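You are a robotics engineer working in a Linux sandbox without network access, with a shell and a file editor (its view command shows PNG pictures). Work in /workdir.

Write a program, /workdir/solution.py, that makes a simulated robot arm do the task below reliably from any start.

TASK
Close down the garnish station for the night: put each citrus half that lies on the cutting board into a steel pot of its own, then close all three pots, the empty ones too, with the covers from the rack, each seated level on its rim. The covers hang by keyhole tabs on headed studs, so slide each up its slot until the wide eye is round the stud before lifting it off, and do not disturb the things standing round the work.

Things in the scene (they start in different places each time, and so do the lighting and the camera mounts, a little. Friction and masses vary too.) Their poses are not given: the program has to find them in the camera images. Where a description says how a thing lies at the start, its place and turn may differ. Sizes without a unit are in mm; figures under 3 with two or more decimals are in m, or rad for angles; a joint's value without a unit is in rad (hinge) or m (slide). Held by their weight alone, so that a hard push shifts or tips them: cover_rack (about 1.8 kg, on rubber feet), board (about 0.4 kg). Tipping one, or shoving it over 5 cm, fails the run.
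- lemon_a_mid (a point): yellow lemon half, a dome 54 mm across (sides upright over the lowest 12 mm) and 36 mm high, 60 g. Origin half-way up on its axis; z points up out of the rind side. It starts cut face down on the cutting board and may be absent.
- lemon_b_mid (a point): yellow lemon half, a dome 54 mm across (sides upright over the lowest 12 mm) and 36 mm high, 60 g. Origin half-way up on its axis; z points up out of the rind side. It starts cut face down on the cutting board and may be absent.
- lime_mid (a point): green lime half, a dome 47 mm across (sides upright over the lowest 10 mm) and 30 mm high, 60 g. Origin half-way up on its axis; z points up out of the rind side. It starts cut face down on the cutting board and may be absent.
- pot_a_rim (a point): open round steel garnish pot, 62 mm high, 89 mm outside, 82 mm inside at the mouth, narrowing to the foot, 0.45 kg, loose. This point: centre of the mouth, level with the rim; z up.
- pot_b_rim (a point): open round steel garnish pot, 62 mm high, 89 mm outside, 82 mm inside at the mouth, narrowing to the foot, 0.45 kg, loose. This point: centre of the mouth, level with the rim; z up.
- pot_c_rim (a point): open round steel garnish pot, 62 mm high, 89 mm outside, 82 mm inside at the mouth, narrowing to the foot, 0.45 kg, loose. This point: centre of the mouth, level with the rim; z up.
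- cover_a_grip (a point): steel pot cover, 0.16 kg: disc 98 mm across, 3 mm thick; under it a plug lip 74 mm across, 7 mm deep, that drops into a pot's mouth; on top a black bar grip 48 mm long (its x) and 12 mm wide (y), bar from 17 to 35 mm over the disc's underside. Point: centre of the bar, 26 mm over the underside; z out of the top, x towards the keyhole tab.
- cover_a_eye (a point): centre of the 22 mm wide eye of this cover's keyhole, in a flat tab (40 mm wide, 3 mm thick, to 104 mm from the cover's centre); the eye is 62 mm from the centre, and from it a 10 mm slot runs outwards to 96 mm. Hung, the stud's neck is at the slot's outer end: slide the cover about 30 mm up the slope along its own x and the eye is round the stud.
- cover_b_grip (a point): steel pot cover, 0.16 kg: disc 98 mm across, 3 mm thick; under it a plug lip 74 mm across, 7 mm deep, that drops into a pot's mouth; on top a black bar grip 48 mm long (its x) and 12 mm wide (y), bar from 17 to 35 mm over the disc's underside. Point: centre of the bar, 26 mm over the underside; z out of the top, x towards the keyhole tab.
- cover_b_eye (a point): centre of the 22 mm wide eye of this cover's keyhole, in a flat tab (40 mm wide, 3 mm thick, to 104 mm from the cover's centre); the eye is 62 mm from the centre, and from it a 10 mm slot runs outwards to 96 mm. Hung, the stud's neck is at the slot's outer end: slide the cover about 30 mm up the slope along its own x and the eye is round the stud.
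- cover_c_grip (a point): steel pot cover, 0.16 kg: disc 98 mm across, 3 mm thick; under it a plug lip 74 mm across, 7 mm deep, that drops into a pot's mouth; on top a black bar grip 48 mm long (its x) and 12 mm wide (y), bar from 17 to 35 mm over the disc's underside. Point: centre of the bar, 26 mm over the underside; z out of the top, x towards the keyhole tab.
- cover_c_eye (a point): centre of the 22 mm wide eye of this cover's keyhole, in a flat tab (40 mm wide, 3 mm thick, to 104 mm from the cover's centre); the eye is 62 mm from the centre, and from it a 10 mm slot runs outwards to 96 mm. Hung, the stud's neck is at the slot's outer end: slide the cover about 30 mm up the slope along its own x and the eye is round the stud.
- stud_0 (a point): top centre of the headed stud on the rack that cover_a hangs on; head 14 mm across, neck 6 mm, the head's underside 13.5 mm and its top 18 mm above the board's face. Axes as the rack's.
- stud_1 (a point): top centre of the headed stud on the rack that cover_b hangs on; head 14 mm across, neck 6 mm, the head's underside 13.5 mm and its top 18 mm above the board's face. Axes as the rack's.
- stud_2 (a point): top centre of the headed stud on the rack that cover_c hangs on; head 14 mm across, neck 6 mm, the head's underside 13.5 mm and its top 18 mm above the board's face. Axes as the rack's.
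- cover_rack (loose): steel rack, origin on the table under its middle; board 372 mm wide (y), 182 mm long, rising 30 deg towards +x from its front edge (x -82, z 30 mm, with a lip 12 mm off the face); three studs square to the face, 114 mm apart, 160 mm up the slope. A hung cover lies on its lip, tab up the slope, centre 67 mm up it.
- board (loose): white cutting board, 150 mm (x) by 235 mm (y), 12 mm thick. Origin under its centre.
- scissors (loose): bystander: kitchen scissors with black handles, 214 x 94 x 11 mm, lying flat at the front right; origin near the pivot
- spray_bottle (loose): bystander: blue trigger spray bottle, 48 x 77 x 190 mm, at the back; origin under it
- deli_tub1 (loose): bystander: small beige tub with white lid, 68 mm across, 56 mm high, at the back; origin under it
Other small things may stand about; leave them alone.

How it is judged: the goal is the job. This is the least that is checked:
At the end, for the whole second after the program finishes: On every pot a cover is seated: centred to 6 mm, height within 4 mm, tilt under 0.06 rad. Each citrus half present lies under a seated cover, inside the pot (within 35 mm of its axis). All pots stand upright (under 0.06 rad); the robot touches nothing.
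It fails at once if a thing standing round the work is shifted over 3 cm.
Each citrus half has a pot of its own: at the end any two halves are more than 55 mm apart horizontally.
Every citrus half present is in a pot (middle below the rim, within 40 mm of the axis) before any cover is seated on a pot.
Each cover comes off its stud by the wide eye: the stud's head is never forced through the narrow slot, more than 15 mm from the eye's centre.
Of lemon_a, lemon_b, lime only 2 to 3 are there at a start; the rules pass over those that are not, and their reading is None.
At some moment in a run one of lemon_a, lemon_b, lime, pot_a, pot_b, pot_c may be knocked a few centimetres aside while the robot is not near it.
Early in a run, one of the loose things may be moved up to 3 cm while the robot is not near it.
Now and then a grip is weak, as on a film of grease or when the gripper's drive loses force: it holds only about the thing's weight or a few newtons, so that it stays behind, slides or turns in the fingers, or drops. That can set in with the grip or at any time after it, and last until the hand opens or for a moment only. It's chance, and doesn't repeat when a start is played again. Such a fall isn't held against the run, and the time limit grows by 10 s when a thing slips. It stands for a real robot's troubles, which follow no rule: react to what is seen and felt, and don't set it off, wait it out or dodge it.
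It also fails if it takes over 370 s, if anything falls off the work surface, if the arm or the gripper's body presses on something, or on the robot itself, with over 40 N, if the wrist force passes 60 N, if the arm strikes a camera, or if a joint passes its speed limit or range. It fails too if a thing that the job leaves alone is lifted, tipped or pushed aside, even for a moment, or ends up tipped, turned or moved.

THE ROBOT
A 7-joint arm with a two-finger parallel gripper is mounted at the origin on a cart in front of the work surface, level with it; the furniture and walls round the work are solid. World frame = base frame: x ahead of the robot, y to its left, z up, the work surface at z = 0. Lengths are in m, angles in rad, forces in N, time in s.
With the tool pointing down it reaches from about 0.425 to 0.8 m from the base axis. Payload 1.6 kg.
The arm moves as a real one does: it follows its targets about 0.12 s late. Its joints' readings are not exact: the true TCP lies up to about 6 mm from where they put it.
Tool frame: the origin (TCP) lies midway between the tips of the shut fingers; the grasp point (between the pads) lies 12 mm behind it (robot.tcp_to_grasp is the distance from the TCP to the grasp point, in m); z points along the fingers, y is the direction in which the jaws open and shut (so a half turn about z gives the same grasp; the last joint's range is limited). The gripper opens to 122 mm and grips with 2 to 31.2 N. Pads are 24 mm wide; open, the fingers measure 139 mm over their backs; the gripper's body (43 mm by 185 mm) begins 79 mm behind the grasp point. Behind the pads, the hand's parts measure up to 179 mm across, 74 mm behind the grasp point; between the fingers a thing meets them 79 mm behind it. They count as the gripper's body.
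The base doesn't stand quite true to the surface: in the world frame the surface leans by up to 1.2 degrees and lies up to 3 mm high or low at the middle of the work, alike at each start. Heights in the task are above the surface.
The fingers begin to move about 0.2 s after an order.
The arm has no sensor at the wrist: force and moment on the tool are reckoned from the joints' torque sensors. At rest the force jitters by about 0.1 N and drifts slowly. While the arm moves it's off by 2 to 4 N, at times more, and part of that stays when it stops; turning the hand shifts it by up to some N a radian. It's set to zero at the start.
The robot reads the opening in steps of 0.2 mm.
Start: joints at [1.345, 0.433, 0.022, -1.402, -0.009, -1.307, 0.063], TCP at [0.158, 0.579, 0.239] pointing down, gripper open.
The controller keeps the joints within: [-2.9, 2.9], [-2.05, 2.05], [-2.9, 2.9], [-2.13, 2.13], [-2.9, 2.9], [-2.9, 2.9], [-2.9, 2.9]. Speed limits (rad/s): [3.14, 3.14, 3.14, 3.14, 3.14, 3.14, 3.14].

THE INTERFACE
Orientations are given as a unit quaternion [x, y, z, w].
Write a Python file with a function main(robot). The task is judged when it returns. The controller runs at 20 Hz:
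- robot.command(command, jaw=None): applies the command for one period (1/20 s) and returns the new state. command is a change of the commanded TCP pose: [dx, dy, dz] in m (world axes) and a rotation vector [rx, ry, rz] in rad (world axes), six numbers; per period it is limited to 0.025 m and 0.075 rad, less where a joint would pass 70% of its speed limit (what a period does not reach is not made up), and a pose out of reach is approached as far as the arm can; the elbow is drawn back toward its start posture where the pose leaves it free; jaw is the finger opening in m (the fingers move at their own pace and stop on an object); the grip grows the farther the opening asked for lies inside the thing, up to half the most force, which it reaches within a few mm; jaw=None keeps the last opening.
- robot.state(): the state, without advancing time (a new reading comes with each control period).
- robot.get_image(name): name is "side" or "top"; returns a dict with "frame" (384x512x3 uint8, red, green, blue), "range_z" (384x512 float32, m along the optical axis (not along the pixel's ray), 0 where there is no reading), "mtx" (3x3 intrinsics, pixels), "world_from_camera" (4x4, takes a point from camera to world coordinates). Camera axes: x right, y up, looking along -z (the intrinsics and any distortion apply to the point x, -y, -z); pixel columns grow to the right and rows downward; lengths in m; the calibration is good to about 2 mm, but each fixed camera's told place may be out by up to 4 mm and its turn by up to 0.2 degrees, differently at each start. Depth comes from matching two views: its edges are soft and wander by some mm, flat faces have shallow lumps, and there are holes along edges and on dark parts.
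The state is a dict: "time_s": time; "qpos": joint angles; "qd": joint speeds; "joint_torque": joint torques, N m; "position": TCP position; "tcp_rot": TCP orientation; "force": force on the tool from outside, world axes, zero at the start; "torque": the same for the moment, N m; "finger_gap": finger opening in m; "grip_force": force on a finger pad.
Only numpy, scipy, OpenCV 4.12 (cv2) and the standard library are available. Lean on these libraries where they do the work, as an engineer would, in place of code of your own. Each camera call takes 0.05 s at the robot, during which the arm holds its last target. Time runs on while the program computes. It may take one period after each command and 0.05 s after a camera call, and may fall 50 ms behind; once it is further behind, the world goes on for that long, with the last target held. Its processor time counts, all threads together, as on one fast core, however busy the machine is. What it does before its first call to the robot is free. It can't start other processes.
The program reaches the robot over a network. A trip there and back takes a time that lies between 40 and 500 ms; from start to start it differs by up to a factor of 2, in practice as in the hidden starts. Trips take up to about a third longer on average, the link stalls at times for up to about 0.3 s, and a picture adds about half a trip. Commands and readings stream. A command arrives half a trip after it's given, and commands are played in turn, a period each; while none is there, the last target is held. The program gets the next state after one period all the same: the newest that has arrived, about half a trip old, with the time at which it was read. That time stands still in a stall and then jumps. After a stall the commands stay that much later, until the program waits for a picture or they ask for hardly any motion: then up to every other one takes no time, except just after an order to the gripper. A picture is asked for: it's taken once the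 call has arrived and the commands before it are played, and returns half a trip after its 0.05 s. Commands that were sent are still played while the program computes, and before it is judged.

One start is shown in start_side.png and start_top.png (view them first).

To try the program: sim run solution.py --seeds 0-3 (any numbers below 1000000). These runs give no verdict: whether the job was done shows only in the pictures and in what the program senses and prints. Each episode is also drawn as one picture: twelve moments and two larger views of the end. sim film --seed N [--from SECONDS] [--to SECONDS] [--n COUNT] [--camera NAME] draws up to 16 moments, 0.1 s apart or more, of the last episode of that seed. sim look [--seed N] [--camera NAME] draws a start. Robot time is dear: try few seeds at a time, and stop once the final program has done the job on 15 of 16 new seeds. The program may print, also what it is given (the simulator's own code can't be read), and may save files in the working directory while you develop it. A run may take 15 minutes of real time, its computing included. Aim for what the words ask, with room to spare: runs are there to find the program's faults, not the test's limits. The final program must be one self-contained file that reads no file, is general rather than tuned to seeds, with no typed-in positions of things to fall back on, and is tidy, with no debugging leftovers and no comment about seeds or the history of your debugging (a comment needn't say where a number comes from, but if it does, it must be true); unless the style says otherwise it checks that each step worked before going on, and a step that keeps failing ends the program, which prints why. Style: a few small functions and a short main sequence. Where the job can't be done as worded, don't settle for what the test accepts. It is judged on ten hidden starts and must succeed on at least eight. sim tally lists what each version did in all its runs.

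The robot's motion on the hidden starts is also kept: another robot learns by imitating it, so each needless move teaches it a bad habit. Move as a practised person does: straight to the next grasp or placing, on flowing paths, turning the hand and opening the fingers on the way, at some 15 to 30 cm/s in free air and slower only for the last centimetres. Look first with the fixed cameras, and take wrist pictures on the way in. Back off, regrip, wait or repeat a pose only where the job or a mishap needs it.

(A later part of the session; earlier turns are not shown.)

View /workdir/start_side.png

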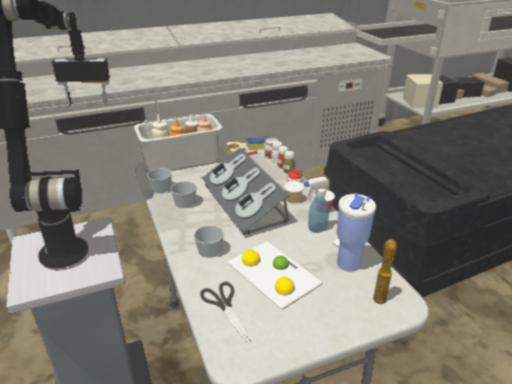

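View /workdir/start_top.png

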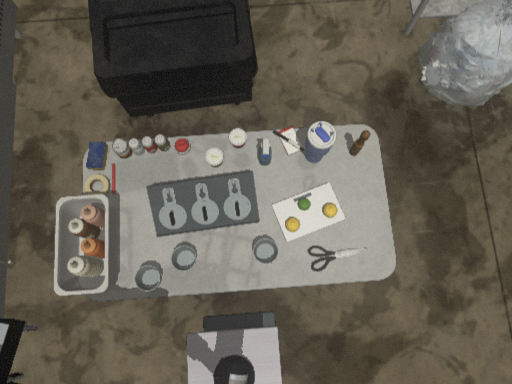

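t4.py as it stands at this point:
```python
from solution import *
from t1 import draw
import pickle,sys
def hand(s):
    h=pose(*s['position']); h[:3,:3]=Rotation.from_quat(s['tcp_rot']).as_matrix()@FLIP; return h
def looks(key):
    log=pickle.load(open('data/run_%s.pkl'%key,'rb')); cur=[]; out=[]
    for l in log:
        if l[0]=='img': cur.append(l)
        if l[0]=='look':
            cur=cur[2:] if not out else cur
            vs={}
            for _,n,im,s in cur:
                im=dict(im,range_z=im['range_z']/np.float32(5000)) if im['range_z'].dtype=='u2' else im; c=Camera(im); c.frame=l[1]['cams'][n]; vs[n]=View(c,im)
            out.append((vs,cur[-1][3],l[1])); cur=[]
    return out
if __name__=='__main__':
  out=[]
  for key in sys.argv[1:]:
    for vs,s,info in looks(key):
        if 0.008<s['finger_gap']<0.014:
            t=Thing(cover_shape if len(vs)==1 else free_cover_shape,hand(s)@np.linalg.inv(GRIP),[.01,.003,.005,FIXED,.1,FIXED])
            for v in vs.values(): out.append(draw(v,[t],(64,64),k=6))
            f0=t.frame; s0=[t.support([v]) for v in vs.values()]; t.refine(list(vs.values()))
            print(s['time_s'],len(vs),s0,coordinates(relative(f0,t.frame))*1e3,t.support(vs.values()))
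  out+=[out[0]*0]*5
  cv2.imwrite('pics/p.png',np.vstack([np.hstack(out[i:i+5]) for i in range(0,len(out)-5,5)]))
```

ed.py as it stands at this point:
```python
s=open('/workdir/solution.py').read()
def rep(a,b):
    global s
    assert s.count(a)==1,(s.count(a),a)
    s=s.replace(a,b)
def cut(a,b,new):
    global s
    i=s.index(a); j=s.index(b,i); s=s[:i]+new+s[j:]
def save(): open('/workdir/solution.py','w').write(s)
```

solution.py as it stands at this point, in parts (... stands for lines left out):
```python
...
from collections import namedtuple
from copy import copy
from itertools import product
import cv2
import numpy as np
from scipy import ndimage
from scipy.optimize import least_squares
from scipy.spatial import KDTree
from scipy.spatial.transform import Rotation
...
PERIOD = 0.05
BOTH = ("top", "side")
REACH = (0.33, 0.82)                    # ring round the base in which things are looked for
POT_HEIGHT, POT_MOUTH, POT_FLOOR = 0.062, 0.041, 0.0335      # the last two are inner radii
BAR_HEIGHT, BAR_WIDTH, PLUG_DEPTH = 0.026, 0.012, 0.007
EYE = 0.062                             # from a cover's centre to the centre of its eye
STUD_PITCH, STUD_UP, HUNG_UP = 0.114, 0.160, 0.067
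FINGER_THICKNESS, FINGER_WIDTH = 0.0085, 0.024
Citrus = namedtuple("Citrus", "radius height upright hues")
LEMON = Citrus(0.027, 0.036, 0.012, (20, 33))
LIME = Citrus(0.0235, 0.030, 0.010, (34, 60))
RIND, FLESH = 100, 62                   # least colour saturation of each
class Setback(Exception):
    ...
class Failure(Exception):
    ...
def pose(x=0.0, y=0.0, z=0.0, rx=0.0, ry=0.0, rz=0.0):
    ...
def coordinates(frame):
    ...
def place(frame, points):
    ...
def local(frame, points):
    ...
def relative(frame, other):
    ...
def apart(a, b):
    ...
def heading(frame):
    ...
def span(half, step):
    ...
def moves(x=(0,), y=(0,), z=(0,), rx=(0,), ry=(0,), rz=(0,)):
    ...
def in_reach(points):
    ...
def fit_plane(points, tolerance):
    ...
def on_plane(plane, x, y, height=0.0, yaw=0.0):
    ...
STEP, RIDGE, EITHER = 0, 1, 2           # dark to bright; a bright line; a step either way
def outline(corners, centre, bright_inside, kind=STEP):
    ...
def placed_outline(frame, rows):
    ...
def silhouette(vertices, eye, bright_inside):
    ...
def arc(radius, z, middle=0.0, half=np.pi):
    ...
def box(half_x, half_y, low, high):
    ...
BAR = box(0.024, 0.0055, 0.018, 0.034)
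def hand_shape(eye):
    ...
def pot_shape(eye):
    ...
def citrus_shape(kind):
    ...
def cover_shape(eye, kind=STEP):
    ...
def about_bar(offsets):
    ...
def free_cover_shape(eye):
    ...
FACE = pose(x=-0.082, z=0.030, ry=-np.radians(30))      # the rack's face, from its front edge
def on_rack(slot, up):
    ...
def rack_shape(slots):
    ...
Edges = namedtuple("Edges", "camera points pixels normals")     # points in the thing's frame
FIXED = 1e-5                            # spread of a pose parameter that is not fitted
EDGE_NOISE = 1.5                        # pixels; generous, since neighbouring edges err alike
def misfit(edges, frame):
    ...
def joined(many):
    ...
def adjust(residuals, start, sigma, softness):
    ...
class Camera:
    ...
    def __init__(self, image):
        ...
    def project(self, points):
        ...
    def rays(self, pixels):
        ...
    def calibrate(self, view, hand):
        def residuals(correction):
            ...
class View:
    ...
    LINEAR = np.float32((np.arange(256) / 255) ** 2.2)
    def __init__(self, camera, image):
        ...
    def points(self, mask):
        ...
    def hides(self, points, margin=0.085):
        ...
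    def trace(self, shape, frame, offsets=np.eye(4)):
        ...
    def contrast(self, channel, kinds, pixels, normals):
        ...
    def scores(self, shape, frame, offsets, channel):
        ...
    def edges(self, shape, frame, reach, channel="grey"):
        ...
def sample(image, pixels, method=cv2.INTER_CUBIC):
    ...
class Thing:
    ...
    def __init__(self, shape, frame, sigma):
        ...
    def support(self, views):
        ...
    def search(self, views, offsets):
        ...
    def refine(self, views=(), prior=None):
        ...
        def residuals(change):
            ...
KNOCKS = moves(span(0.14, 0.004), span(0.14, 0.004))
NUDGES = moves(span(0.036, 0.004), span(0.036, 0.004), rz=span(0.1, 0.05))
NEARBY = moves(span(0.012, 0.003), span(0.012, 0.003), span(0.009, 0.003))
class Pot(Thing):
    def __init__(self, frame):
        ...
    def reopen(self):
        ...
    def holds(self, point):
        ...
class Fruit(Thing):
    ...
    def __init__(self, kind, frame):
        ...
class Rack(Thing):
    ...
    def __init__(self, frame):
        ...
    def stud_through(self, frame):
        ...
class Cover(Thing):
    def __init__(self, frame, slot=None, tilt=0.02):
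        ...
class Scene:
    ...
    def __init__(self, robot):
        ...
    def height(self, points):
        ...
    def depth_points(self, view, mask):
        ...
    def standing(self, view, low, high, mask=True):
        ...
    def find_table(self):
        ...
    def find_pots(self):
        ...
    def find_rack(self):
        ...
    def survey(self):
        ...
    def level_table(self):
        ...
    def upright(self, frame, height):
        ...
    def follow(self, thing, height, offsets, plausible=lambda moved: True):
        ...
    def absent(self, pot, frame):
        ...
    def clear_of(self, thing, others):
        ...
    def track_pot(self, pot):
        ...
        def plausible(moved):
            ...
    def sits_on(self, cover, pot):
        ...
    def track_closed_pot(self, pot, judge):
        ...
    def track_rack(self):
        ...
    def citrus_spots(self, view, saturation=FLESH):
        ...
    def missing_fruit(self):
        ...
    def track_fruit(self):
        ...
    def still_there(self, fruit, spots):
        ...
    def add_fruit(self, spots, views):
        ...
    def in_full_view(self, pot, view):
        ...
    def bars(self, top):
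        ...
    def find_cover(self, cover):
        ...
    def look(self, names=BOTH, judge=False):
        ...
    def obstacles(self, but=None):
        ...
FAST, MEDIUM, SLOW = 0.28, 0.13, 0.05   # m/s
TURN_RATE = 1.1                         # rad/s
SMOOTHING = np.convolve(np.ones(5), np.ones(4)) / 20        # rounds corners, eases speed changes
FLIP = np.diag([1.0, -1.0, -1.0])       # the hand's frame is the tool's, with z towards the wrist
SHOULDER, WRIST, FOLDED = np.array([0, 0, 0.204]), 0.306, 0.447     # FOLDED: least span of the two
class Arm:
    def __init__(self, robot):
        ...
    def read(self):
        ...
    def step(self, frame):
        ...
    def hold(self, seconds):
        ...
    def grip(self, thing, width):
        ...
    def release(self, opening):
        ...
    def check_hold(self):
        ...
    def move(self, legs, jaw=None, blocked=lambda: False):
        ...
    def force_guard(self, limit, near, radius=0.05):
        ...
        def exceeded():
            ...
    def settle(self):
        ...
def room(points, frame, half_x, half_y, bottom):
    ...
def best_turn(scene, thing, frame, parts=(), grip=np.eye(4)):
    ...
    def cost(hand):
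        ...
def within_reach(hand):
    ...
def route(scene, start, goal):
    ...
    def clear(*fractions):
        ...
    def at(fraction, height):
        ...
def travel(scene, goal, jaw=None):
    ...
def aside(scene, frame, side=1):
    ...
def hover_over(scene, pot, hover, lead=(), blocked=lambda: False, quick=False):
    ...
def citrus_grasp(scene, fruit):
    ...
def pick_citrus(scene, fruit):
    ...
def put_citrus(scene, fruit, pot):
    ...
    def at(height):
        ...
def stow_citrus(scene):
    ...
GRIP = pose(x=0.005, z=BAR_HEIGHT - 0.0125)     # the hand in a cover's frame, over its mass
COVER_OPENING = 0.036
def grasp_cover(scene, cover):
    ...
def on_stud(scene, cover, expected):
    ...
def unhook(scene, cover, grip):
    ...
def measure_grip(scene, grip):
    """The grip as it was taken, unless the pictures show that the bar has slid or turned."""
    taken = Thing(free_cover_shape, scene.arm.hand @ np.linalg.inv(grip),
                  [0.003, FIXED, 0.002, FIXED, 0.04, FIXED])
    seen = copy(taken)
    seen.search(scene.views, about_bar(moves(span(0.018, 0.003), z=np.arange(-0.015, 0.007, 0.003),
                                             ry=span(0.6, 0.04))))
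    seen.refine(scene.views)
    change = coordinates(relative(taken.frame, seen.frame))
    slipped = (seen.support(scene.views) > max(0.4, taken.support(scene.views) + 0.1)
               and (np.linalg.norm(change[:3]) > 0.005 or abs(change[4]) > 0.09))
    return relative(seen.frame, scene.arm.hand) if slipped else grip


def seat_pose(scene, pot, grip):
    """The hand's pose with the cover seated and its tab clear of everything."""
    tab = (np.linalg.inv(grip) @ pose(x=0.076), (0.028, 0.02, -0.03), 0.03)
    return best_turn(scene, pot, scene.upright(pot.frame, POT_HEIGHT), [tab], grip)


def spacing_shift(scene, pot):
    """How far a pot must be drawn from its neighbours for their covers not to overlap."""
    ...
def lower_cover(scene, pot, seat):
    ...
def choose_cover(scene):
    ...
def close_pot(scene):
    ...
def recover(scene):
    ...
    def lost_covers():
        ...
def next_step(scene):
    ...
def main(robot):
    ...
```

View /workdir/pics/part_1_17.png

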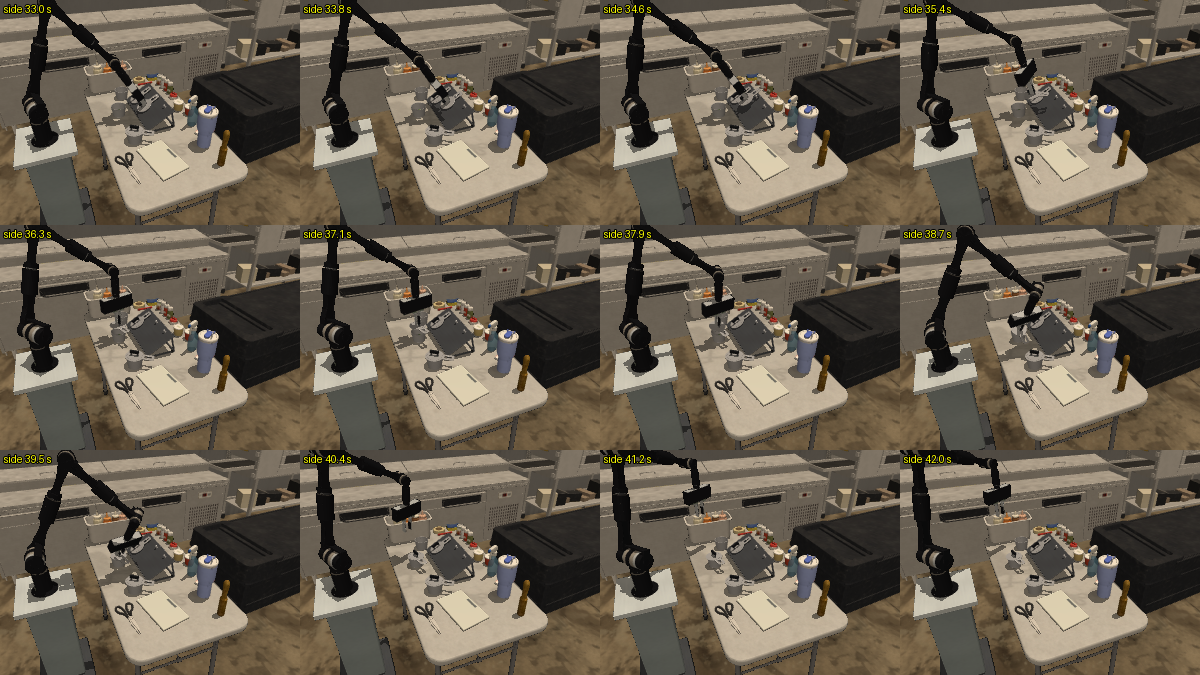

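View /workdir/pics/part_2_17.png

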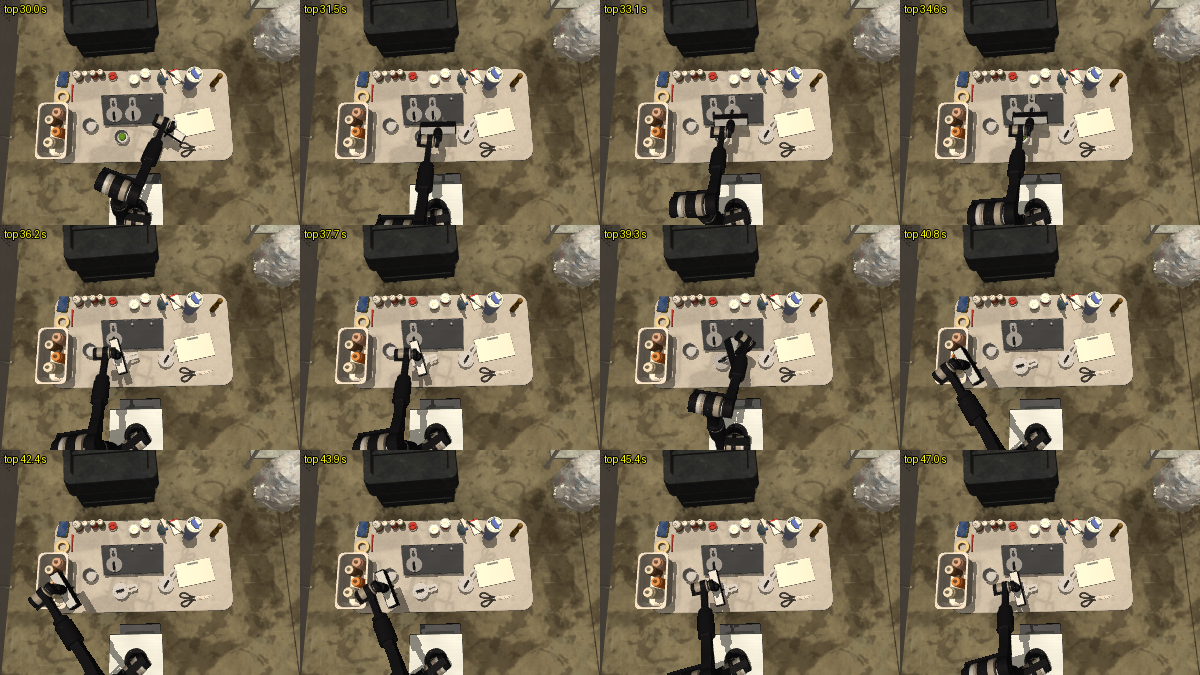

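```bash
cd /workdir && sim film --seed 17 --from 35.9 --to 39.2 --n 4 --camera side; python -c "
import cv2;a=cv2.imread('pics/part_3_17.png');print(a.shape)"; sim run dev.py --seeds 17 | grep -v "^ *t[0-9.]* *loose.*\[[01], [01], [01]\]$"
```

```text
picture: /workdir/pics/part_3_17.png
(900, 1200, 3)
seed 17: ran (50.23 s, 1.95 s of it while the program computed)
  peaks (forces smoothed over 0.04 s; joint_speed as a share of its limit): {'wrist_N': 3.74, 'joint_speed': 0.5}
  printed:
    t5.6  a[ 443.2 -191.7   58.7] b[432.6  80.9  58.1] c[507.8 277.2  56.3] R[596.9   9.9  -6.6] loose [ 544.1 -428.9   25.3] [ 484.1 -328.8   23.2] [0, 0, 0]
    t10.5  c[508.6 274.9  58.1] loose [ 543.8 -429.1   25.7] [0, 0, 0]
      t25.0 stud [ 0.9 -1. ]  lowered True 1.3s df [ 0.3  0.4 -0.6] dp [1.7 2.3 0.9] yaw -0.6
      t33.1 stud [ 0.6 -3.8]  lowered True 1.2s df [ 1.1 -1.   0.4] dp [-0.2  0.2  0.6] yaw -1.3
      t42.1 stud [ 0.8 -0.8]t44.8  b[407.   82.2  61.4] loose [1, 1, 0]
      lowered True 1.1s df [-0.4  0.6 -1. ] dp [-0.   0.   0.8] yaw -0.0
       seat a  [ 0.4  3.  -0.8] 0.005 0.75;   seat b  [ 0.   0.  -0.4] 0.006 0.72;   seat c  [-0.1 -0.4 -0.1] 0.007 0.63;Done: the citrus is in the pots and all three covers are seated.
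    key 0.32538
seed 17 drawn, picture: /workdir/pics/film_47_17.png
1 run
```

```bash
cd /workdir && python -c "
import cv2,numpy as np
a=cv2.imread('pics/part_3_17.png')
t=[a[r*450+110:r*450+290,c*600+160:c*600+340] for r in (0,1) for c in (0,1)]
cv2.imwrite('pics/c17.png',cv2.resize(np.hstack(t),None,fx=2.6,fy=2.6,interpolation=cv2.INTER_CUBIC))"
```

View /workdir/pics/c17.png

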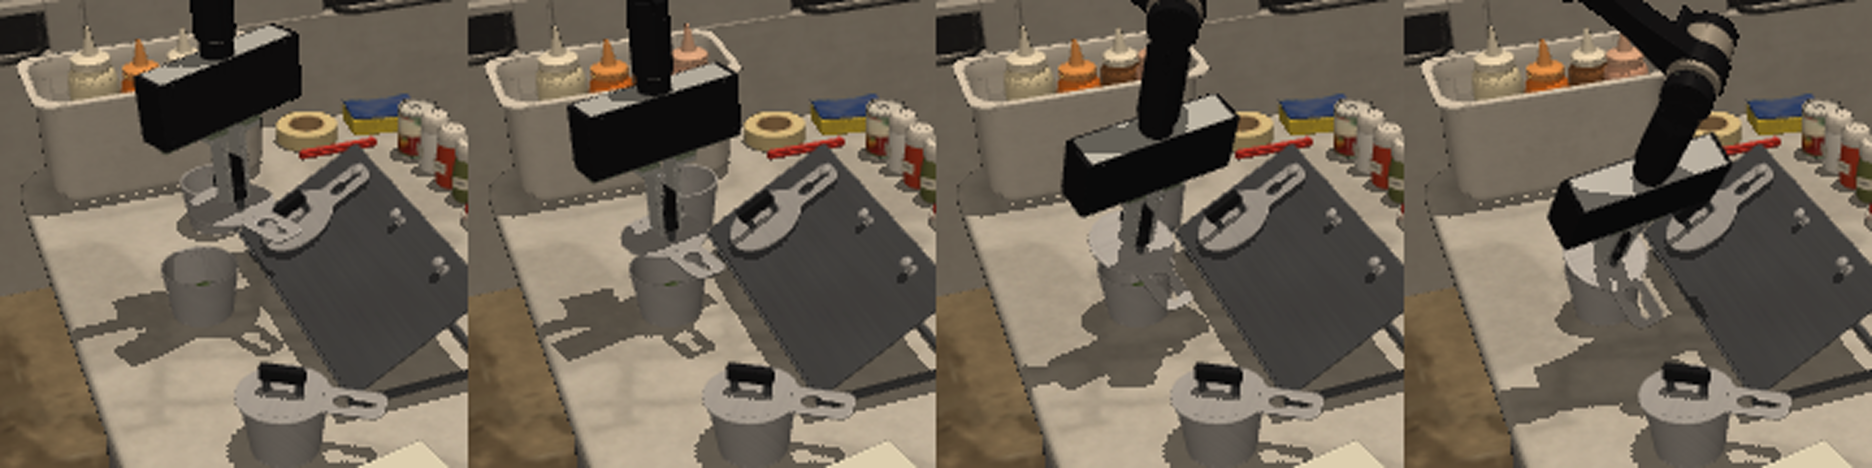

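```bash
cd /workdir && ls data | tr '\n' ' '; cat > t11.py <<'E'
from t4 import *
import glob
np.set_printoptions(precision=0,suppress=True,linewidth=200)
S=[]
for f in sorted(glob.glob('data/run_*.pkl')):
    key=f[9:-4]
    try: L=looks(key)
    except Exception as e: continue
    for vs,s,info in L:
        if len(vs)==2 and 0.008<s['finger_gap']<0.014 and s['position'][2]<.14: S.append((key,s['time_s'],list(vs.values()),hand(s)))
pickle.dump(S,open('data/held.pkl','wb'))
for key,t,views,h in S:
    taken=Thing(free_cover_shape,h@np.linalg.inv(GRIP),[0.003,FIXED,0.002,FIXED,0.04,FIXED])
    seen=copy(taken)
    seen.search(views, about_bar(moves(span(0.018, 0.003), z=np.arange(-0.015, 0.007, 0.003),ry=span(0.6, 0.04)))); seen.refine(views)
    near=Thing(free_cover_shape,taken.frame,[0.002,0.002,0.002,FIXED,0.02,0.02]); near.refine(views)
    print(key,'%4.0f'%t,'yaw %4.1f'%heading(h),'taken %.2f'%taken.support(views),['%.2f'%taken.support([v]) for v in views],[v.edges(free_cover_shape,taken.frame,1.25)[1] for v in views],'near %.2f'%near.support(views),coordinates(relative(taken.frame,near.frame))*1e3,'seen %.2f'%seen.support(views),coordinates(relative(taken.frame,seen.frame))[[0,2,4]]*1e3)
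E
python t11.py
```

```text
cap0_890.pkl cap1_891.pkl cap2_893.pkl cap3_889.pkl capx_0.30039.pkl capx_0.30286.pkl capx_0.30364.pkl capx_0.30412.pkl capx_0.30561.pkl capx_0.30599.pkl capx_0.30981.pkl capx_0.31277.pkl capx_0.31663.pkl capx_0.32752.pkl capx_0.32981.pkl capx_0.32983.pkl exp1_0.32588.pkl run_0.30039.pkl run_0.30286.pkl run_0.30364.pkl run_0.30412.pkl run_0.30561.pkl run_0.30599.pkl run_0.30981.pkl run_0.31277.pkl run_0.31663.pkl run_0.32538.pkl run_0.32588.pkl run_0.32752.pkl run_0.32808.pkl run_0.32846.pkl run_0.32981.pkl run_0.32983.pkl 0.30039   30 yaw  1.3 taken 0.53 ['0.64', '0.49'] [55, 138] near 0.62 [  0.  -1.  -1.   0.  -3. -16.] seen 0.51 [-1. -0. -2.]
0.30039   44 yaw -0.4 taken 0.57 ['0.66', '0.52'] [83, 138] near 0.62 [ 0. -1. -0. -0.  5. -2.] seen 0.50 [   2.   -3. -102.]
0.30039   53 yaw -0.1 taken 0.64 ['0.47', '0.75'] [86, 138] near 0.66 [ 0. -1. -0.  0. -1. -3.] seen 0.65 [  1.  -2. -17.]
0.30286   28 yaw -0.8 taken 0.44 ['0.26', '0.54'] [80, 138] near 0.57 [ 1. -1.  2.  0. -8. -7.] seen 0.42 [  4.   0. -32.]
0.30286   36 yaw  0.7 taken 0.58 ['0.44', '0.64'] [72, 138] near 0.68 [ 1.  0.  0. -0. -3. -1.] seen 0.57 [-10.  -8. 612.]
0.30286   44 yaw -0.1 taken 0.64 ['0.50', '0.73'] [84, 138] near 0.73 [0. 1. 0. 0. 1. 2.] seen 0.67 [ 0.  2. 19.]
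0.30364   41 yaw -0.6 taken 0.62 ['0.48', '0.70'] [75, 138] near 0.62 [-0.  0. -0.  0.  0. -2.] seen 0.57 [-1.  0. 18.]
0.30364   50 yaw -0.5 taken 0.54 ['0.59', '0.51'] [87, 138] near 0.55 [ 0. -0. -0. -0.  5. -3.] seen 0.56 [-0. -0. 22.]
0.30364   59 yaw -0.9 taken 0.58 ['0.58', '0.57'] [72, 136] near 0.64 [-0. -1.  0.  0.  5. -3.] seen 0.60 [-1. -0. 21.]
0.30412   46 yaw -1.2 taken 0.46 ['0.30', '0.55'] [76, 138] near 0.68 [-3.  1.  1. -0.  6.  2.] seen 0.68 [-4.  2. 27.]
0.30412   65 yaw  1.4 taken 0.62 ['0.49', '0.68'] [61, 138] near 0.64 [ 1. -0.  0.  0. -3. -5.] seen 0.54 [-12.   7.   3.]
0.30561   30 yaw  0.0 taken 0.54 ['0.51', '0.56'] [53, 138] near 0.69 [ 1.  0.  1. -0.  5. -1.] seen 0.72 [ 1.  2. 23.]
0.30561   40 yaw -1.3 taken 0.64 ['0.64', '0.64'] [77, 138] near 0.67 [0. 0. 1. 0. 7. 4.] seen 0.59 [ 1.  4. 35.]
0.30561   49 yaw  1.6 taken 0.60 ['0.56', '0.62'] [75, 138] near 0.61 [ 0. -0.  0.  0. 10.  3.] seen 0.57 [-3.  2. 68.]
0.30599   41 yaw -0.2 taken 0.59 ['0.84', '0.51'] [45, 138] near 0.74 [ 0.  0.  2.  0. -3.  2.] seen 0.74 [ 0.  2. -3.]
0.30599   50 yaw -1.2 taken 0.48 ['0.40', '0.52'] [80, 138] near 0.54 [-0.  1. -0.  0. -0.  8.] seen 0.39 [ -1.  -4. -53.]
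0.30599   58 yaw  0.4 taken 0.49 ['0.37', '0.56'] [81, 138] near 0.72 [ 1.  2.  0.  0. -5.  3.] seen 0.55 [  1.   2. -36.]
0.30981   40 yaw -0.1 taken 0.72 ['0.76', '0.70'] [63, 138] near 0.72 [ 1.  0. -0. -0. -0. -8.] seen 0.69 [  1.  -1. -13.]
0.30981   49 yaw -1.4 taken 0.49 ['0.46', '0.50'] [65, 138] near 0.50 [ 1.  1. -0.  0.  2.  8.] seen 0.56 [  11.   -2. -555.]
0.30981   58 yaw -0.1 taken 0.72 ['0.62', '0.78'] [81, 138] near 0.78 [ 0.  1. -1. -0. -0.  8.] seen 0.73 [ 0.  0. -3.]
0.31277   61 yaw -1.3 taken 0.43 ['0.25', '0.54'] [79, 138] near 0.66 [-2.  2. -0. -0.  0.  6.] seen 0.51 [-0.  2. -3.]
0.31277   82 yaw  0.8 taken 0.36 ['0.63', '0.23'] [68, 138] near 0.50 [-0.  1. -3. -0.  3. -3.] seen 0.61 [ -1.  -6. -26.]
0.31277   96 yaw  0.8 taken 0.64 ['0.73', '0.60'] [73, 138] near 0.73 [  1.   0.   0.  -0. -11.   5.] seen 0.54 [ -2.  -2. 205.]
0.31277  106 yaw -0.8 taken 0.60 ['0.41', '0.70'] [70, 138] near 0.64 [-1. -0. -0.  0.  4. -1.] seen 0.67 [-2. -0. 11.]
0.31663   28 yaw  0.1 taken 0.45 ['0.56', '0.42'] [43, 138] near 0.45 [ 1. -0.  0.  0. -0.  2.] seen 0.47 [1. 1. 4.]
0.31663   37 yaw  1.0 taken 0.54 ['0.38', '0.60'] [47, 131] near 0.60 [ 0. -1.  0. -0.  1. -1.] seen 0.44 [  4.   1. 571.]
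0.31663   45 yaw  1.0 taken 0.56 ['0.39', '0.64'] [69, 129] near 0.57 [ 0. -0. -0. -0.  1. -3.] seen 0.59 [-12.   9. 505.]
0.32538   28 yaw -0.6 taken 0.46 ['0.56', '0.42'] [63, 138] near 0.68 [-2.  0.  1. -0. -2. -1.] seen 0.70 [-2.  3. 14.]
0.32538   36 yaw -1.3 taken 0.49 ['0.29', '0.59'] [76, 138] near 0.60 [-2.  0. -1. -0.  2.  8.] seen 0.60 [   5.  -12. -596.]
0.32538   44 yaw  0.0 taken 0.52 ['0.40', '0.60'] [88, 138] near 0.55 [ 0.  0.  1. -0.  2.  1.] seen 0.57 [-0.  1. 40.]
0.32588   33 yaw -1.1 taken 0.43 ['0.35', '0.47'] [65, 138] near 0.42 [ 0. -0.  0. -0.  3.  0.] seen 0.39 [3. 5. 1.]
0.32588   43 yaw -1.0 taken 0.55 ['0.57', '0.54'] [68, 138] near 0.59 [-1.  0. -0. -0. -6. 10.] seen 0.60 [ -1.   0. -11.]
0.32588   54 yaw -0.1 taken 0.69 ['0.69', '0.69'] [84, 138] near 0.68 [ 0. -1.  0. -0.  2. -2.] seen 0.53 [  2.  -6. -72.]
0.32588   70 yaw -1.1 taken 0.39 ['0.44', '0.36'] [71, 138] near 0.50 [ -1.   1.  -0.  -0. -11.   8.] seen 0.49 [ -0.   3. -38.]
0.32588   75 yaw -1.1 taken 0.42 ['0.50', '0.38'] [68, 138] near 0.46 [ 1.  0.  1. -0. -5. -0.] seen 0.53 [  2.   4. -50.]
0.32752   38 yaw -0.9 taken 0.56 ['0.46', '0.61'] [76, 138] near 0.74 [ 1. -1.  2. -0. -0. -9.] seen 0.69 [ 1.  3. 26.]
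0.32752   47 yaw  1.0 taken 0.59 ['0.60', '0.59'] [62, 136] near 0.61 [ 1. -1.  0.  0.  6.  2.] seen 0.62 [ -9.   4. 539.]
0.32752   56 yaw  0.9 taken 0.51 ['0.32', '0.62'] [76, 138] near 0.62 [ 2. -1.  0.  0.  2. -4.] seen 0.64 [  5.  -2. -12.]
0.32808   39 yaw  0.1 taken 0.61 ['0.53', '0.65'] [66, 138] near 0.64 [-0. -1. -0.  0.  5. -3.] seen 0.60 [-1. -0. 11.]
0.32808   49 yaw  0.1 taken 0.35 ['0.55', '0.22'] [86, 138] near 0.40 [ 0. -0. -1.  0. 15. -1.] seen 0.34 [-33.   7. 600.]
0.32808   58 yaw  0.2 taken 0.66 ['0.52', '0.75'] [85, 138] near 0.65 [ 0. -1.  0. -0.  3. -0.] seen 0.65 [0. 0. 4.]
0.32846   41 yaw  1.0 taken 0.50 ['0.24', '0.59'] [49, 138] near 0.65 [ 2. -0. -1.  0.  4. -3.] seen 0.63 [ 5. -4. 27.]
0.32846   51 yaw -0.3 taken 0.56 ['0.70', '0.46'] [87, 138] near 0.59 [-1.  1. -0.  0.  0.  4.] seen 0.58 [-1.  0. -3.]
0.32846   60 yaw -0.3 taken 0.38 ['0.27', '0.45'] [83, 138] near 0.54 [-3.  0. -0. -0. -1. -0.] seen 0.51 [-4. -1. 69.]
0.32981   53 yaw  1.2 taken 0.56 ['0.59', '0.55'] [56, 137] near 0.60 [-0. -0. -0.  0. -6.  3.] seen 0.59 [  1.  -2. -26.]
0.32981   73 yaw  1.0 taken 0.58 ['0.47', '0.64'] [73, 132] near 0.61 [-1. -1. -0.  0.  3.  1.] seen 0.57 [-1. -0.  8.]
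0.32983   37 yaw -0.1 taken 0.47 ['0.32', '0.53'] [62, 138] near 0.47 [-1. -0.  1.  0.  3. -2.] seen 0.49 [-1.  1.  8.]
0.32983   47 yaw -0.9 taken 0.60 ['0.51', '0.64'] [76, 138] near 0.60 [0. 0. 0. 0. 1. 4.] seen 0.56 [ 1.  0. -1.]
0.32983   60 yaw -0.9 taken 0.45 ['0.36', '0.49'] [74, 138] near 0.57 [  1.   1.  -0.  -0. -13.   9.] seen 0.53 [  1.  -0. -41.]
0.32983   69 yaw -0.1 taken 0.64 ['0.58', '0.68'] [81, 138] near 0.65 [-0.  0.  0. -0.  1.  1.] seen 0.64 [  0.  -1. -17.]
0.32983   82 yaw -0.1 taken 0.64 ['0.60', '0.67'] [81, 138] near 0.66 [ 0. -0. -1.  0. -2.  2.] seen 0.64 [  1.  -2. -19.]
```

```bash
cd /workdir && cat > t12.py <<'E'
from t4 import *
np.set_printoptions(precision=2,suppress=True,linewidth=200)
S=pickle.load(open('data/held.pkl','rb'))
PL=np.vstack([arc(0.038,0.003),np.array(list(product(np.arange(.05,.1,.003),(-.013,.013),[.003])))])
def miss(v,frames):
    w=PL@frames[...,:3,:3].swapaxes(-1,-2)+frames[...,None,:3,3]
    px,ex=v.camera.project(w); d=sample(v.depth,px,cv2.INTER_NEAREST); return np.where(d>0,d-ex,np.nan)
for key,t,views,h in S[::2]:
    f=h@np.linalg.inv(GRIP); fr=f@about_bar(moves(ry=(-.55,-.25,0,.25,.55)))
    o=''
    for v in views:
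        m=miss(v,fr); o+=' | agree %s thru %s nan %.2f med %.0f'%((abs(m)<.01).mean(1),(m>.015).mean(1),np.isnan(m[2]).mean(),1e3*np.nanmedian(m[2][abs(m[2])<.03]))
    print(key,'%3.0f %4.1f'%(t,heading(h)),o)
E
python t12.py 2>/dev/null
```

```text
0.30039  30  1.3  | agree [0.   0.13 0.14 0.   0.  ] thru [0.   0.01 0.06 0.14 0.14] nan 0.18 med 4 | agree [0.13 0.23 0.24 0.14 0.13] thru [0.13 0.04 0.06 0.2  0.25] nan 0.59 med 7
0.30039  53 -0.1  | agree [0.   0.15 0.14 0.04 0.03] thru [0.08 0.23 0.27 0.28 0.32] nan 0.27 med 15 | agree [0.06 0.08 0.17 0.18 0.03] thru [0.72 0.58 0.32 0.52 0.56] nan 0.28 med 14
0.30286  36  0.7  | agree [0.01 0.15 0.3  0.08 0.06] thru [0.08 0.06 0.   0.15 0.2 ] nan 0.31 med 1 | agree [0.08 0.23 0.32 0.18 0.08] thru [0.3  0.45 0.3  0.3  0.3 ] nan 0.23 med 3
0.30364  41 -0.6  | agree [0.01 0.13 0.24 0.21 0.06] thru [0.32 0.31 0.17 0.1  0.21] nan 0.08 med 7 | agree [0.07 0.15 0.28 0.2  0.1 ] thru [0.62 0.24 0.08 0.23 0.48] nan 0.49 med 2
0.30364  59 -0.9  | agree [0.06 0.15 0.31 0.2  0.03] thru [0.41 0.48 0.21 0.13 0.24] nan 0.04 med 9 | agree [0.07 0.11 0.18 0.15 0.14] thru [0.65 0.44 0.2  0.41 0.61] nan 0.41 med 9
0.30412  65  1.4  | agree [0.   0.06 0.2  0.14 0.07] thru [0.   0.   0.01 0.08 0.21] nan 0.17 med -1 | agree [0.11 0.1  0.14 0.1  0.08] thru [0.14 0.24 0.25 0.3  0.25] nan 0.10 med 10
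0.30561  40 -1.3  | agree [0.01 0.04 0.14 0.21 0.06] thru [0.38 0.28 0.25 0.04 0.15] nan 0.31 med 14 | agree [0.08 0.15 0.37 0.2  0.1 ] thru [0.62 0.41 0.18 0.24 0.41] nan 0.37 med 3
0.30599  41 -0.2  | agree [0.03 0.14 0.1  0.04 0.03] thru [0.   0.   0.01 0.07 0.07] nan 0.21 med 3 | agree [0.04 0.15 0.31 0.13 0.08] thru [0.39 0.24 0.11 0.27 0.49] nan 0.39 med 5
0.30599  58  0.4  | agree [0.06 0.28 0.18 0.13 0.11] thru [0.15 0.11 0.07 0.17 0.21] nan 0.10 med 9 | agree [0.11 0.17 0.27 0.07 0.08] thru [0.41 0.51 0.3  0.52 0.42] nan 0.18 med 11
0.30981  49 -1.4  | agree [0.01 0.03 0.14 0.11 0.03] thru [0.56 0.46 0.25 0.2  0.25] nan 0.27 med 7 | agree [0.06 0.07 0.14 0.18 0.15] thru [0.55 0.63 0.34 0.2  0.32] nan 0.34 med 11
0.31277  61 -1.3  | agree [0.04 0.1  0.11 0.07 0.06] thru [0.44 0.3  0.24 0.24 0.25] nan 0.34 med 2 | agree [0.06 0.07 0.17 0.11 0.04] thru [0.46 0.35 0.24 0.45 0.48] nan 0.42 med 12
0.31277  96  0.8  | agree [0.04 0.18 0.15 0.03 0.04] thru [0.   0.   0.07 0.25 0.3 ] nan 0.17 med 9 | agree [0.06 0.13 0.17 0.01 0.03] thru [0.24 0.27 0.28 0.24 0.24] nan 0.28 med 6
0.31663  28  0.1  | agree [0.   0.14 0.13 0.04 0.03] thru [0.   0.   0.01 0.13 0.14] nan 0.08 med 5 | agree [0.08 0.1  0.28 0.17 0.08] thru [0.32 0.38 0.21 0.32 0.45] nan 0.35 med 2
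0.31663  45  1.0  | agree [0.1  0.25 0.2  0.08 0.08] thru [0.   0.   0.03 0.21 0.24] nan 0.07 med 8 | agree [0.07 0.08 0.08 0.08 0.06] thru [0.39 0.44 0.42 0.27 0.21] nan 0.14 med 21
0.32538  36 -1.3  | agree [0.03 0.03 0.07 0.21 0.1 ] thru [0.41 0.48 0.27 0.13 0.18] nan 0.34 med 12 | agree [0.08 0.08 0.27 0.18 0.17] thru [0.51 0.54 0.44 0.27 0.41] nan 0.08 med 15
0.32588  33 -1.1  | agree [0.   0.03 0.18 0.13 0.1 ] thru [0.41 0.45 0.31 0.18 0.17] nan 0.14 med 14 | agree [0.03 0.11 0.21 0.27 0.14] thru [0.55 0.46 0.3  0.3  0.37] nan 0.27 med 11
0.32588  54 -0.1  | agree [0.06 0.03 0.24 0.08 0.01] thru [0.15 0.34 0.18 0.11 0.14] nan 0.13 med 12 | agree [0.06 0.13 0.01 0.1  0.01] thru [0.76 0.68 0.56 0.56 0.54] nan 0.24 med 17
0.32588  75 -1.1  | agree [0.   0.01 0.2  0.15 0.  ] thru [0.45 0.42 0.21 0.13 0.08] nan 0.15 med 8 | agree [0.07 0.11 0.31 0.17 0.1 ] thru [0.55 0.28 0.31 0.28 0.45] nan 0.23 med 6
0.32752  47  1.0  | agree [0.08 0.2  0.11 0.01 0.01] thru [0.   0.   0.11 0.15 0.18] nan 0.07 med 12 | agree [0.1  0.08 0.13 0.17 0.08] thru [0.23 0.21 0.28 0.23 0.28] nan 0.18 med 13
0.32808  39  0.1  | agree [0.01 0.13 0.18 0.04 0.03] thru [0.06 0.03 0.01 0.08 0.18] nan 0.28 med -0 | agree [0.08 0.13 0.32 0.15 0.08] thru [0.46 0.45 0.21 0.23 0.44] nan 0.34 med 4
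0.32808  58  0.2  | agree [0.   0.15 0.25 0.14 0.04] thru [0.27 0.14 0.15 0.11 0.15] nan 0.13 med 6 | agree [0.03 0.03 0.23 0.1  0.01] thru [0.66 0.69 0.42 0.38 0.54] nan 0.18 med 12
0.32846  51 -0.3  | agree [0.01 0.14 0.17 0.1  0.04] thru [0.44 0.39 0.32 0.24 0.3 ] nan 0.25 med 12 | agree [0.06 0.08 0.2  0.01 0.01] thru [0.51 0.45 0.25 0.48 0.59] nan 0.37 med 8
0.32981  53  1.2  | agree [0.01 0.11 0.15 0.11 0.04] thru [0.   0.   0.04 0.1  0.17] nan 0.17 med 3 | agree [0.11 0.28 0.28 0.13 0.06] thru [0.06 0.06 0.01 0.17 0.27] nan 0.32 med 5
0.32983  37 -0.1  | agree [0.   0.15 0.14 0.   0.  ] thru [0.15 0.11 0.06 0.17 0.13] nan 0.28 med 7 | agree [0.08 0.2  0.28 0.17 0.08] thru [0.59 0.34 0.13 0.34 0.56] nan 0.44 med 6
0.32983  60 -0.9  | agree [0.01 0.14 0.08 0.21 0.08] thru [0.24 0.28 0.37 0.15 0.11] nan 0.34 med 16 | agree [0.07 0.11 0.2  0.04 0.04] thru [0.58 0.28 0.11 0.34 0.51] nan 0.56 med 4
0.32983  82 -0.1  | agree [0.   0.14 0.15 0.11 0.  ] thru [0.15 0.35 0.27 0.31 0.28] nan 0.14 med 14 | agree [0.03 0.13 0.03 0.06 0.04] thru [0.68 0.59 0.63 0.52 0.66] nan 0.21 med 19
```

```bash
cd /workdir && cat > t13.py <<'E'
from t4 import *
np.set_printoptions(precision=2,suppress=True,linewidth=200)
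S=pickle.load(open('data/held.pkl','rb'))
def keyhole(eye):
    a=arc(0.011,0.003,np.pi,2.6)+(EYE,0,0)
    c=np.r_[[[.096,np.sign(a[0,1])*.005,.003]],a,[[.096,np.sign(a[-1,1])*.005,.003]]]
    return np.r_[free_cover_shape(eye),outline(c,np.array([EYE,0,.003]),False,EITHER)]
def nobar(eye):
    r=keyhole(eye); return r[~((r[:,2]>.01)&(abs(r[:,0])<.015))]
OFF=about_bar(moves(span(0.018, 0.003), z=np.arange(-0.015, 0.007, 0.003),ry=span(0.6, 0.04)))
for name,shape in (('plain',free_cover_shape),('key',keyhole),('nobar',nobar)):
  for slip in (pose(),pose(ry=.4),pose(ry=-.3),pose(x=.01),pose(z=-.008)):
    R=[]
    for key,t,views,h in S:
        true=h@np.linalg.inv(GRIP); bel=true@np.linalg.inv(about_bar(slip))
        near=Thing(shape,bel,[0.002,0.002,0.002,FIXED,0.02,0.02]); seen=copy(near); near.evidence={}
        near.refine(views); seen.search(views,OFF); seen.refine(views)
        c=coordinates(relative(true,seen.frame)); ok=np.linalg.norm(c[:3])<.006 and abs(c[4])<.12
        R.append((ok,seen.support(views)-near.support(views),seen.support(views)))
    R=np.array(R); ok=R[:,0]>0
    print(name,coordinates(slip),'ok %d/%d'%(ok.sum(),len(R)),'gain ok q10/50',np.percentile(R[ok,1],[10,50]),'wrong top',np.sort(R[~ok,1])[-4:],'accepted ok/wrong @.1',(R[ok,1]>.1).sum(),(R[~ok,1]>.1).sum())
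E
python t13.py
```

```text
plain [0. 0. 0. 0. 0. 0.] ok 38/51 gain ok q10/50 [-0.06  0.  ] wrong top [0.03 0.06 0.09 0.14] accepted ok/wrong @.1 0 1
plain [0.  0.  0.  0.  0.4 0. ] ok 39/51 gain ok q10/50 [0.21 0.34] wrong top [0.28 0.29 0.33 0.42] accepted ok/wrong @.1 39 10
plain [ 0.   0.   0.   0.  -0.3  0. ] ok 43/51 gain ok q10/50 [0.2  0.33] wrong top [0.18 0.32 0.36 0.38] accepted ok/wrong @.1 42 5
plain [0.01 0.   0.   0.   0.   0.  ] ok 41/51 gain ok q10/50 [0.16 0.26] wrong top [0.23 0.24 0.25 0.32] accepted ok/wrong @.1 38 6
plain [ 0.    0.   -0.01  0.    0.    0.  ] ok 42/51 gain ok q10/50 [0.04 0.18] wrong top [0.23 0.27 0.29 0.3 ] accepted ok/wrong @.1 34 5
key [0. 0. 0. 0. 0. 0.] ok 38/51 gain ok q10/50 [-0.06 -0.  ] wrong top [0.05 0.07 0.1  0.14] accepted ok/wrong @.1 0 2
key [0.  0.  0.  0.  0.4 0. ] ok 38/51 gain ok q10/50 [0.22 0.36] wrong top [0.29 0.33 0.34 0.42] accepted ok/wrong @.1 38 10
key [ 0.   0.   0.   0.  -0.3  0. ] ok 39/51 gain ok q10/50 [0.21 0.33] wrong top [0.32 0.38 0.38 0.42] accepted ok/wrong @.1 39 7
key [0.01 0.   0.   0.   0.   0.  ] ok 40/51 gain ok q10/50 [0.14 0.24] wrong top [0.19 0.22 0.26 0.28] accepted ok/wrong @.1 38 8
key [ 0.    0.   -0.01  0.    0.    0.  ] ok 38/51 gain ok q10/50 [0.06 0.18] wrong top [0.27 0.27 0.28 0.31] accepted ok/wrong @.1 30 8
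nobar [0. 0. 0. 0. 0. 0.] ok 39/51 gain ok q10/50 [-0.05  0.  ] wrong top [0.05 0.08 0.1  0.12] accepted ok/wrong @.1 0 2
nobar [0.  0.  0.  0.  0.4 0. ] ok 41/51 gain ok q10/50 [0.25 0.37] wrong top [0.29 0.31 0.34 0.43] accepted ok/wrong @.1 41 9
nobar [ 0.   0.   0.   0.  -0.3  0. ] ok 40/51 gain ok q10/50 [0.22 0.34] wrong top [0.4  0.42 0.43 0.46] accepted ok/wrong @.1 40 8
nobar [0.01 0.   0.   0.   0.   0.  ] ok 38/51 gain ok q10/50 [0.17 0.27] wrong top [0.23 0.25 0.26 0.28] accepted ok/wrong @.1 36 10
nobar [ 0.    0.   -0.01  0.    0.    0.  ] ok 36/51 gain ok q10/50 [0.04 0.19] wrong top [0.29 0.3  0.33 0.38] accepted ok/wrong @.1 27 10
```

```bash
cd /workdir && cat > e32.py <<'E'
from ed import *
cut('''    taken = Thing(free_cover_shape, scene.arm.hand''','''

def seat_pose''','''    taken = scene.arm.hand @ np.linalg.inv(grip)
    near, far = (Thing(free_cover_shape, taken, [0.002, 0.002, 0.002, FIXED, 0.02, 0.02])
                 for _ in range(2))
    far.search(scene.views, about_bar(moves(span(0.018, 0.003), z=np.arange(-0.015, 0.007, 0.003),
                                            ry=span(0.6, 0.04))))
    near.refine(scene.views)
    far.refine(scene.views)
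    seen = far if far.support(scene.views) > near.support(scene.views) + 0.18 else near
    change = coordinates(relative(taken, seen.frame))
    slipped = np.linalg.norm(change[:3]) > 0.005 or abs(change[4]) > 0.09
    return relative(seen.frame, scene.arm.hand) if slipped else grip
''')
save()
E
python e32.py; awk 'length>100{print FNR}' solution.py; cat > t14.py <<'E'
from t4 import *
from types import SimpleNamespace as N
S=pickle.load(open('data/held.pkl','rb'))
for slip in (pose(),pose(ry=.4),pose(ry=-.3),pose(x=.007),pose(x=-.012)):
    g=GRIP if (slip==np.eye(4)).all() else about_bar(slip)@GRIP; ch=good=0
    for key,t,views,h in S:
        r=measure_grip(N(arm=N(hand=h),views=views),g); c=coordinates(r@np.linalg.inv(GRIP))
        ch+=r is not g; good+=np.hypot(*c[:2])<.005 and abs(c[4])<.12
    print(coordinates(slip).round(3),'changed',ch,'right',good,'of',len(S))
E
python t14.py; sim run solution.py --seeds 20-23
```

```text
[0. 0. 0. 0. 0. 0.] changed 0 right 51 of 51
[0.  0.  0.  0.  0.4 0. ] changed 42 right 38 of 51
[ 0.   0.   0.   0.  -0.3  0. ] changed 43 right 40 of 51
[0. 0. 0. 0. 0. 0.] changed 15 right 14 of 51
[-0.  0.  0.  0.  0.  0.] changed 45 right 41 of 51
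seed 20: ran (6.95 s, 0.43 s of it while the program computed)
  peaks (forces smoothed over 0.04 s; joint_speed as a share of its limit): {'wrist_N': 1.58, 'joint_speed': 0.23}
  printed:
    Gave up: only 2 pots were found.
seed 21: ran (60.83 s, 2.71 s of it while the program computed)
  peaks (forces smoothed over 0.04 s; joint_speed as a share of its limit): {'wrist_N': 4.15, 'joint_speed': 0.57}
  printed:
    Done: the citrus is in the pots and all three covers are seated.
seed 22: ran (64.82 s, 2.8 s of it while the program computed)
  peaks (forces smoothed over 0.04 s; joint_speed as a share of its limit): {'wrist_N': 9.81, 'joint_speed': 0.49}
  printed:
    Done: the citrus is in the pots and all three covers are seated.
seed 23: ran (61.48 s, 3.23 s of it while the program computed)
  peaks (forces smoothed over 0.04 s; joint_speed as a share of its limit): {'wrist_N': 6.71, 'joint_speed': 0.4}
  printed:
    Done: the citrus is in the pots and all three covers are seated.
seed 20 drawn, picture: /workdir/pics/film_51_20.png
seed 21 drawn, picture: /workdir/pics/film_51_21.png
seed 22 drawn, picture: /workdir/pics/film_51_22.png
seed 23 drawn, picture: /workdir/pics/film_51_23.png
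4 run
```

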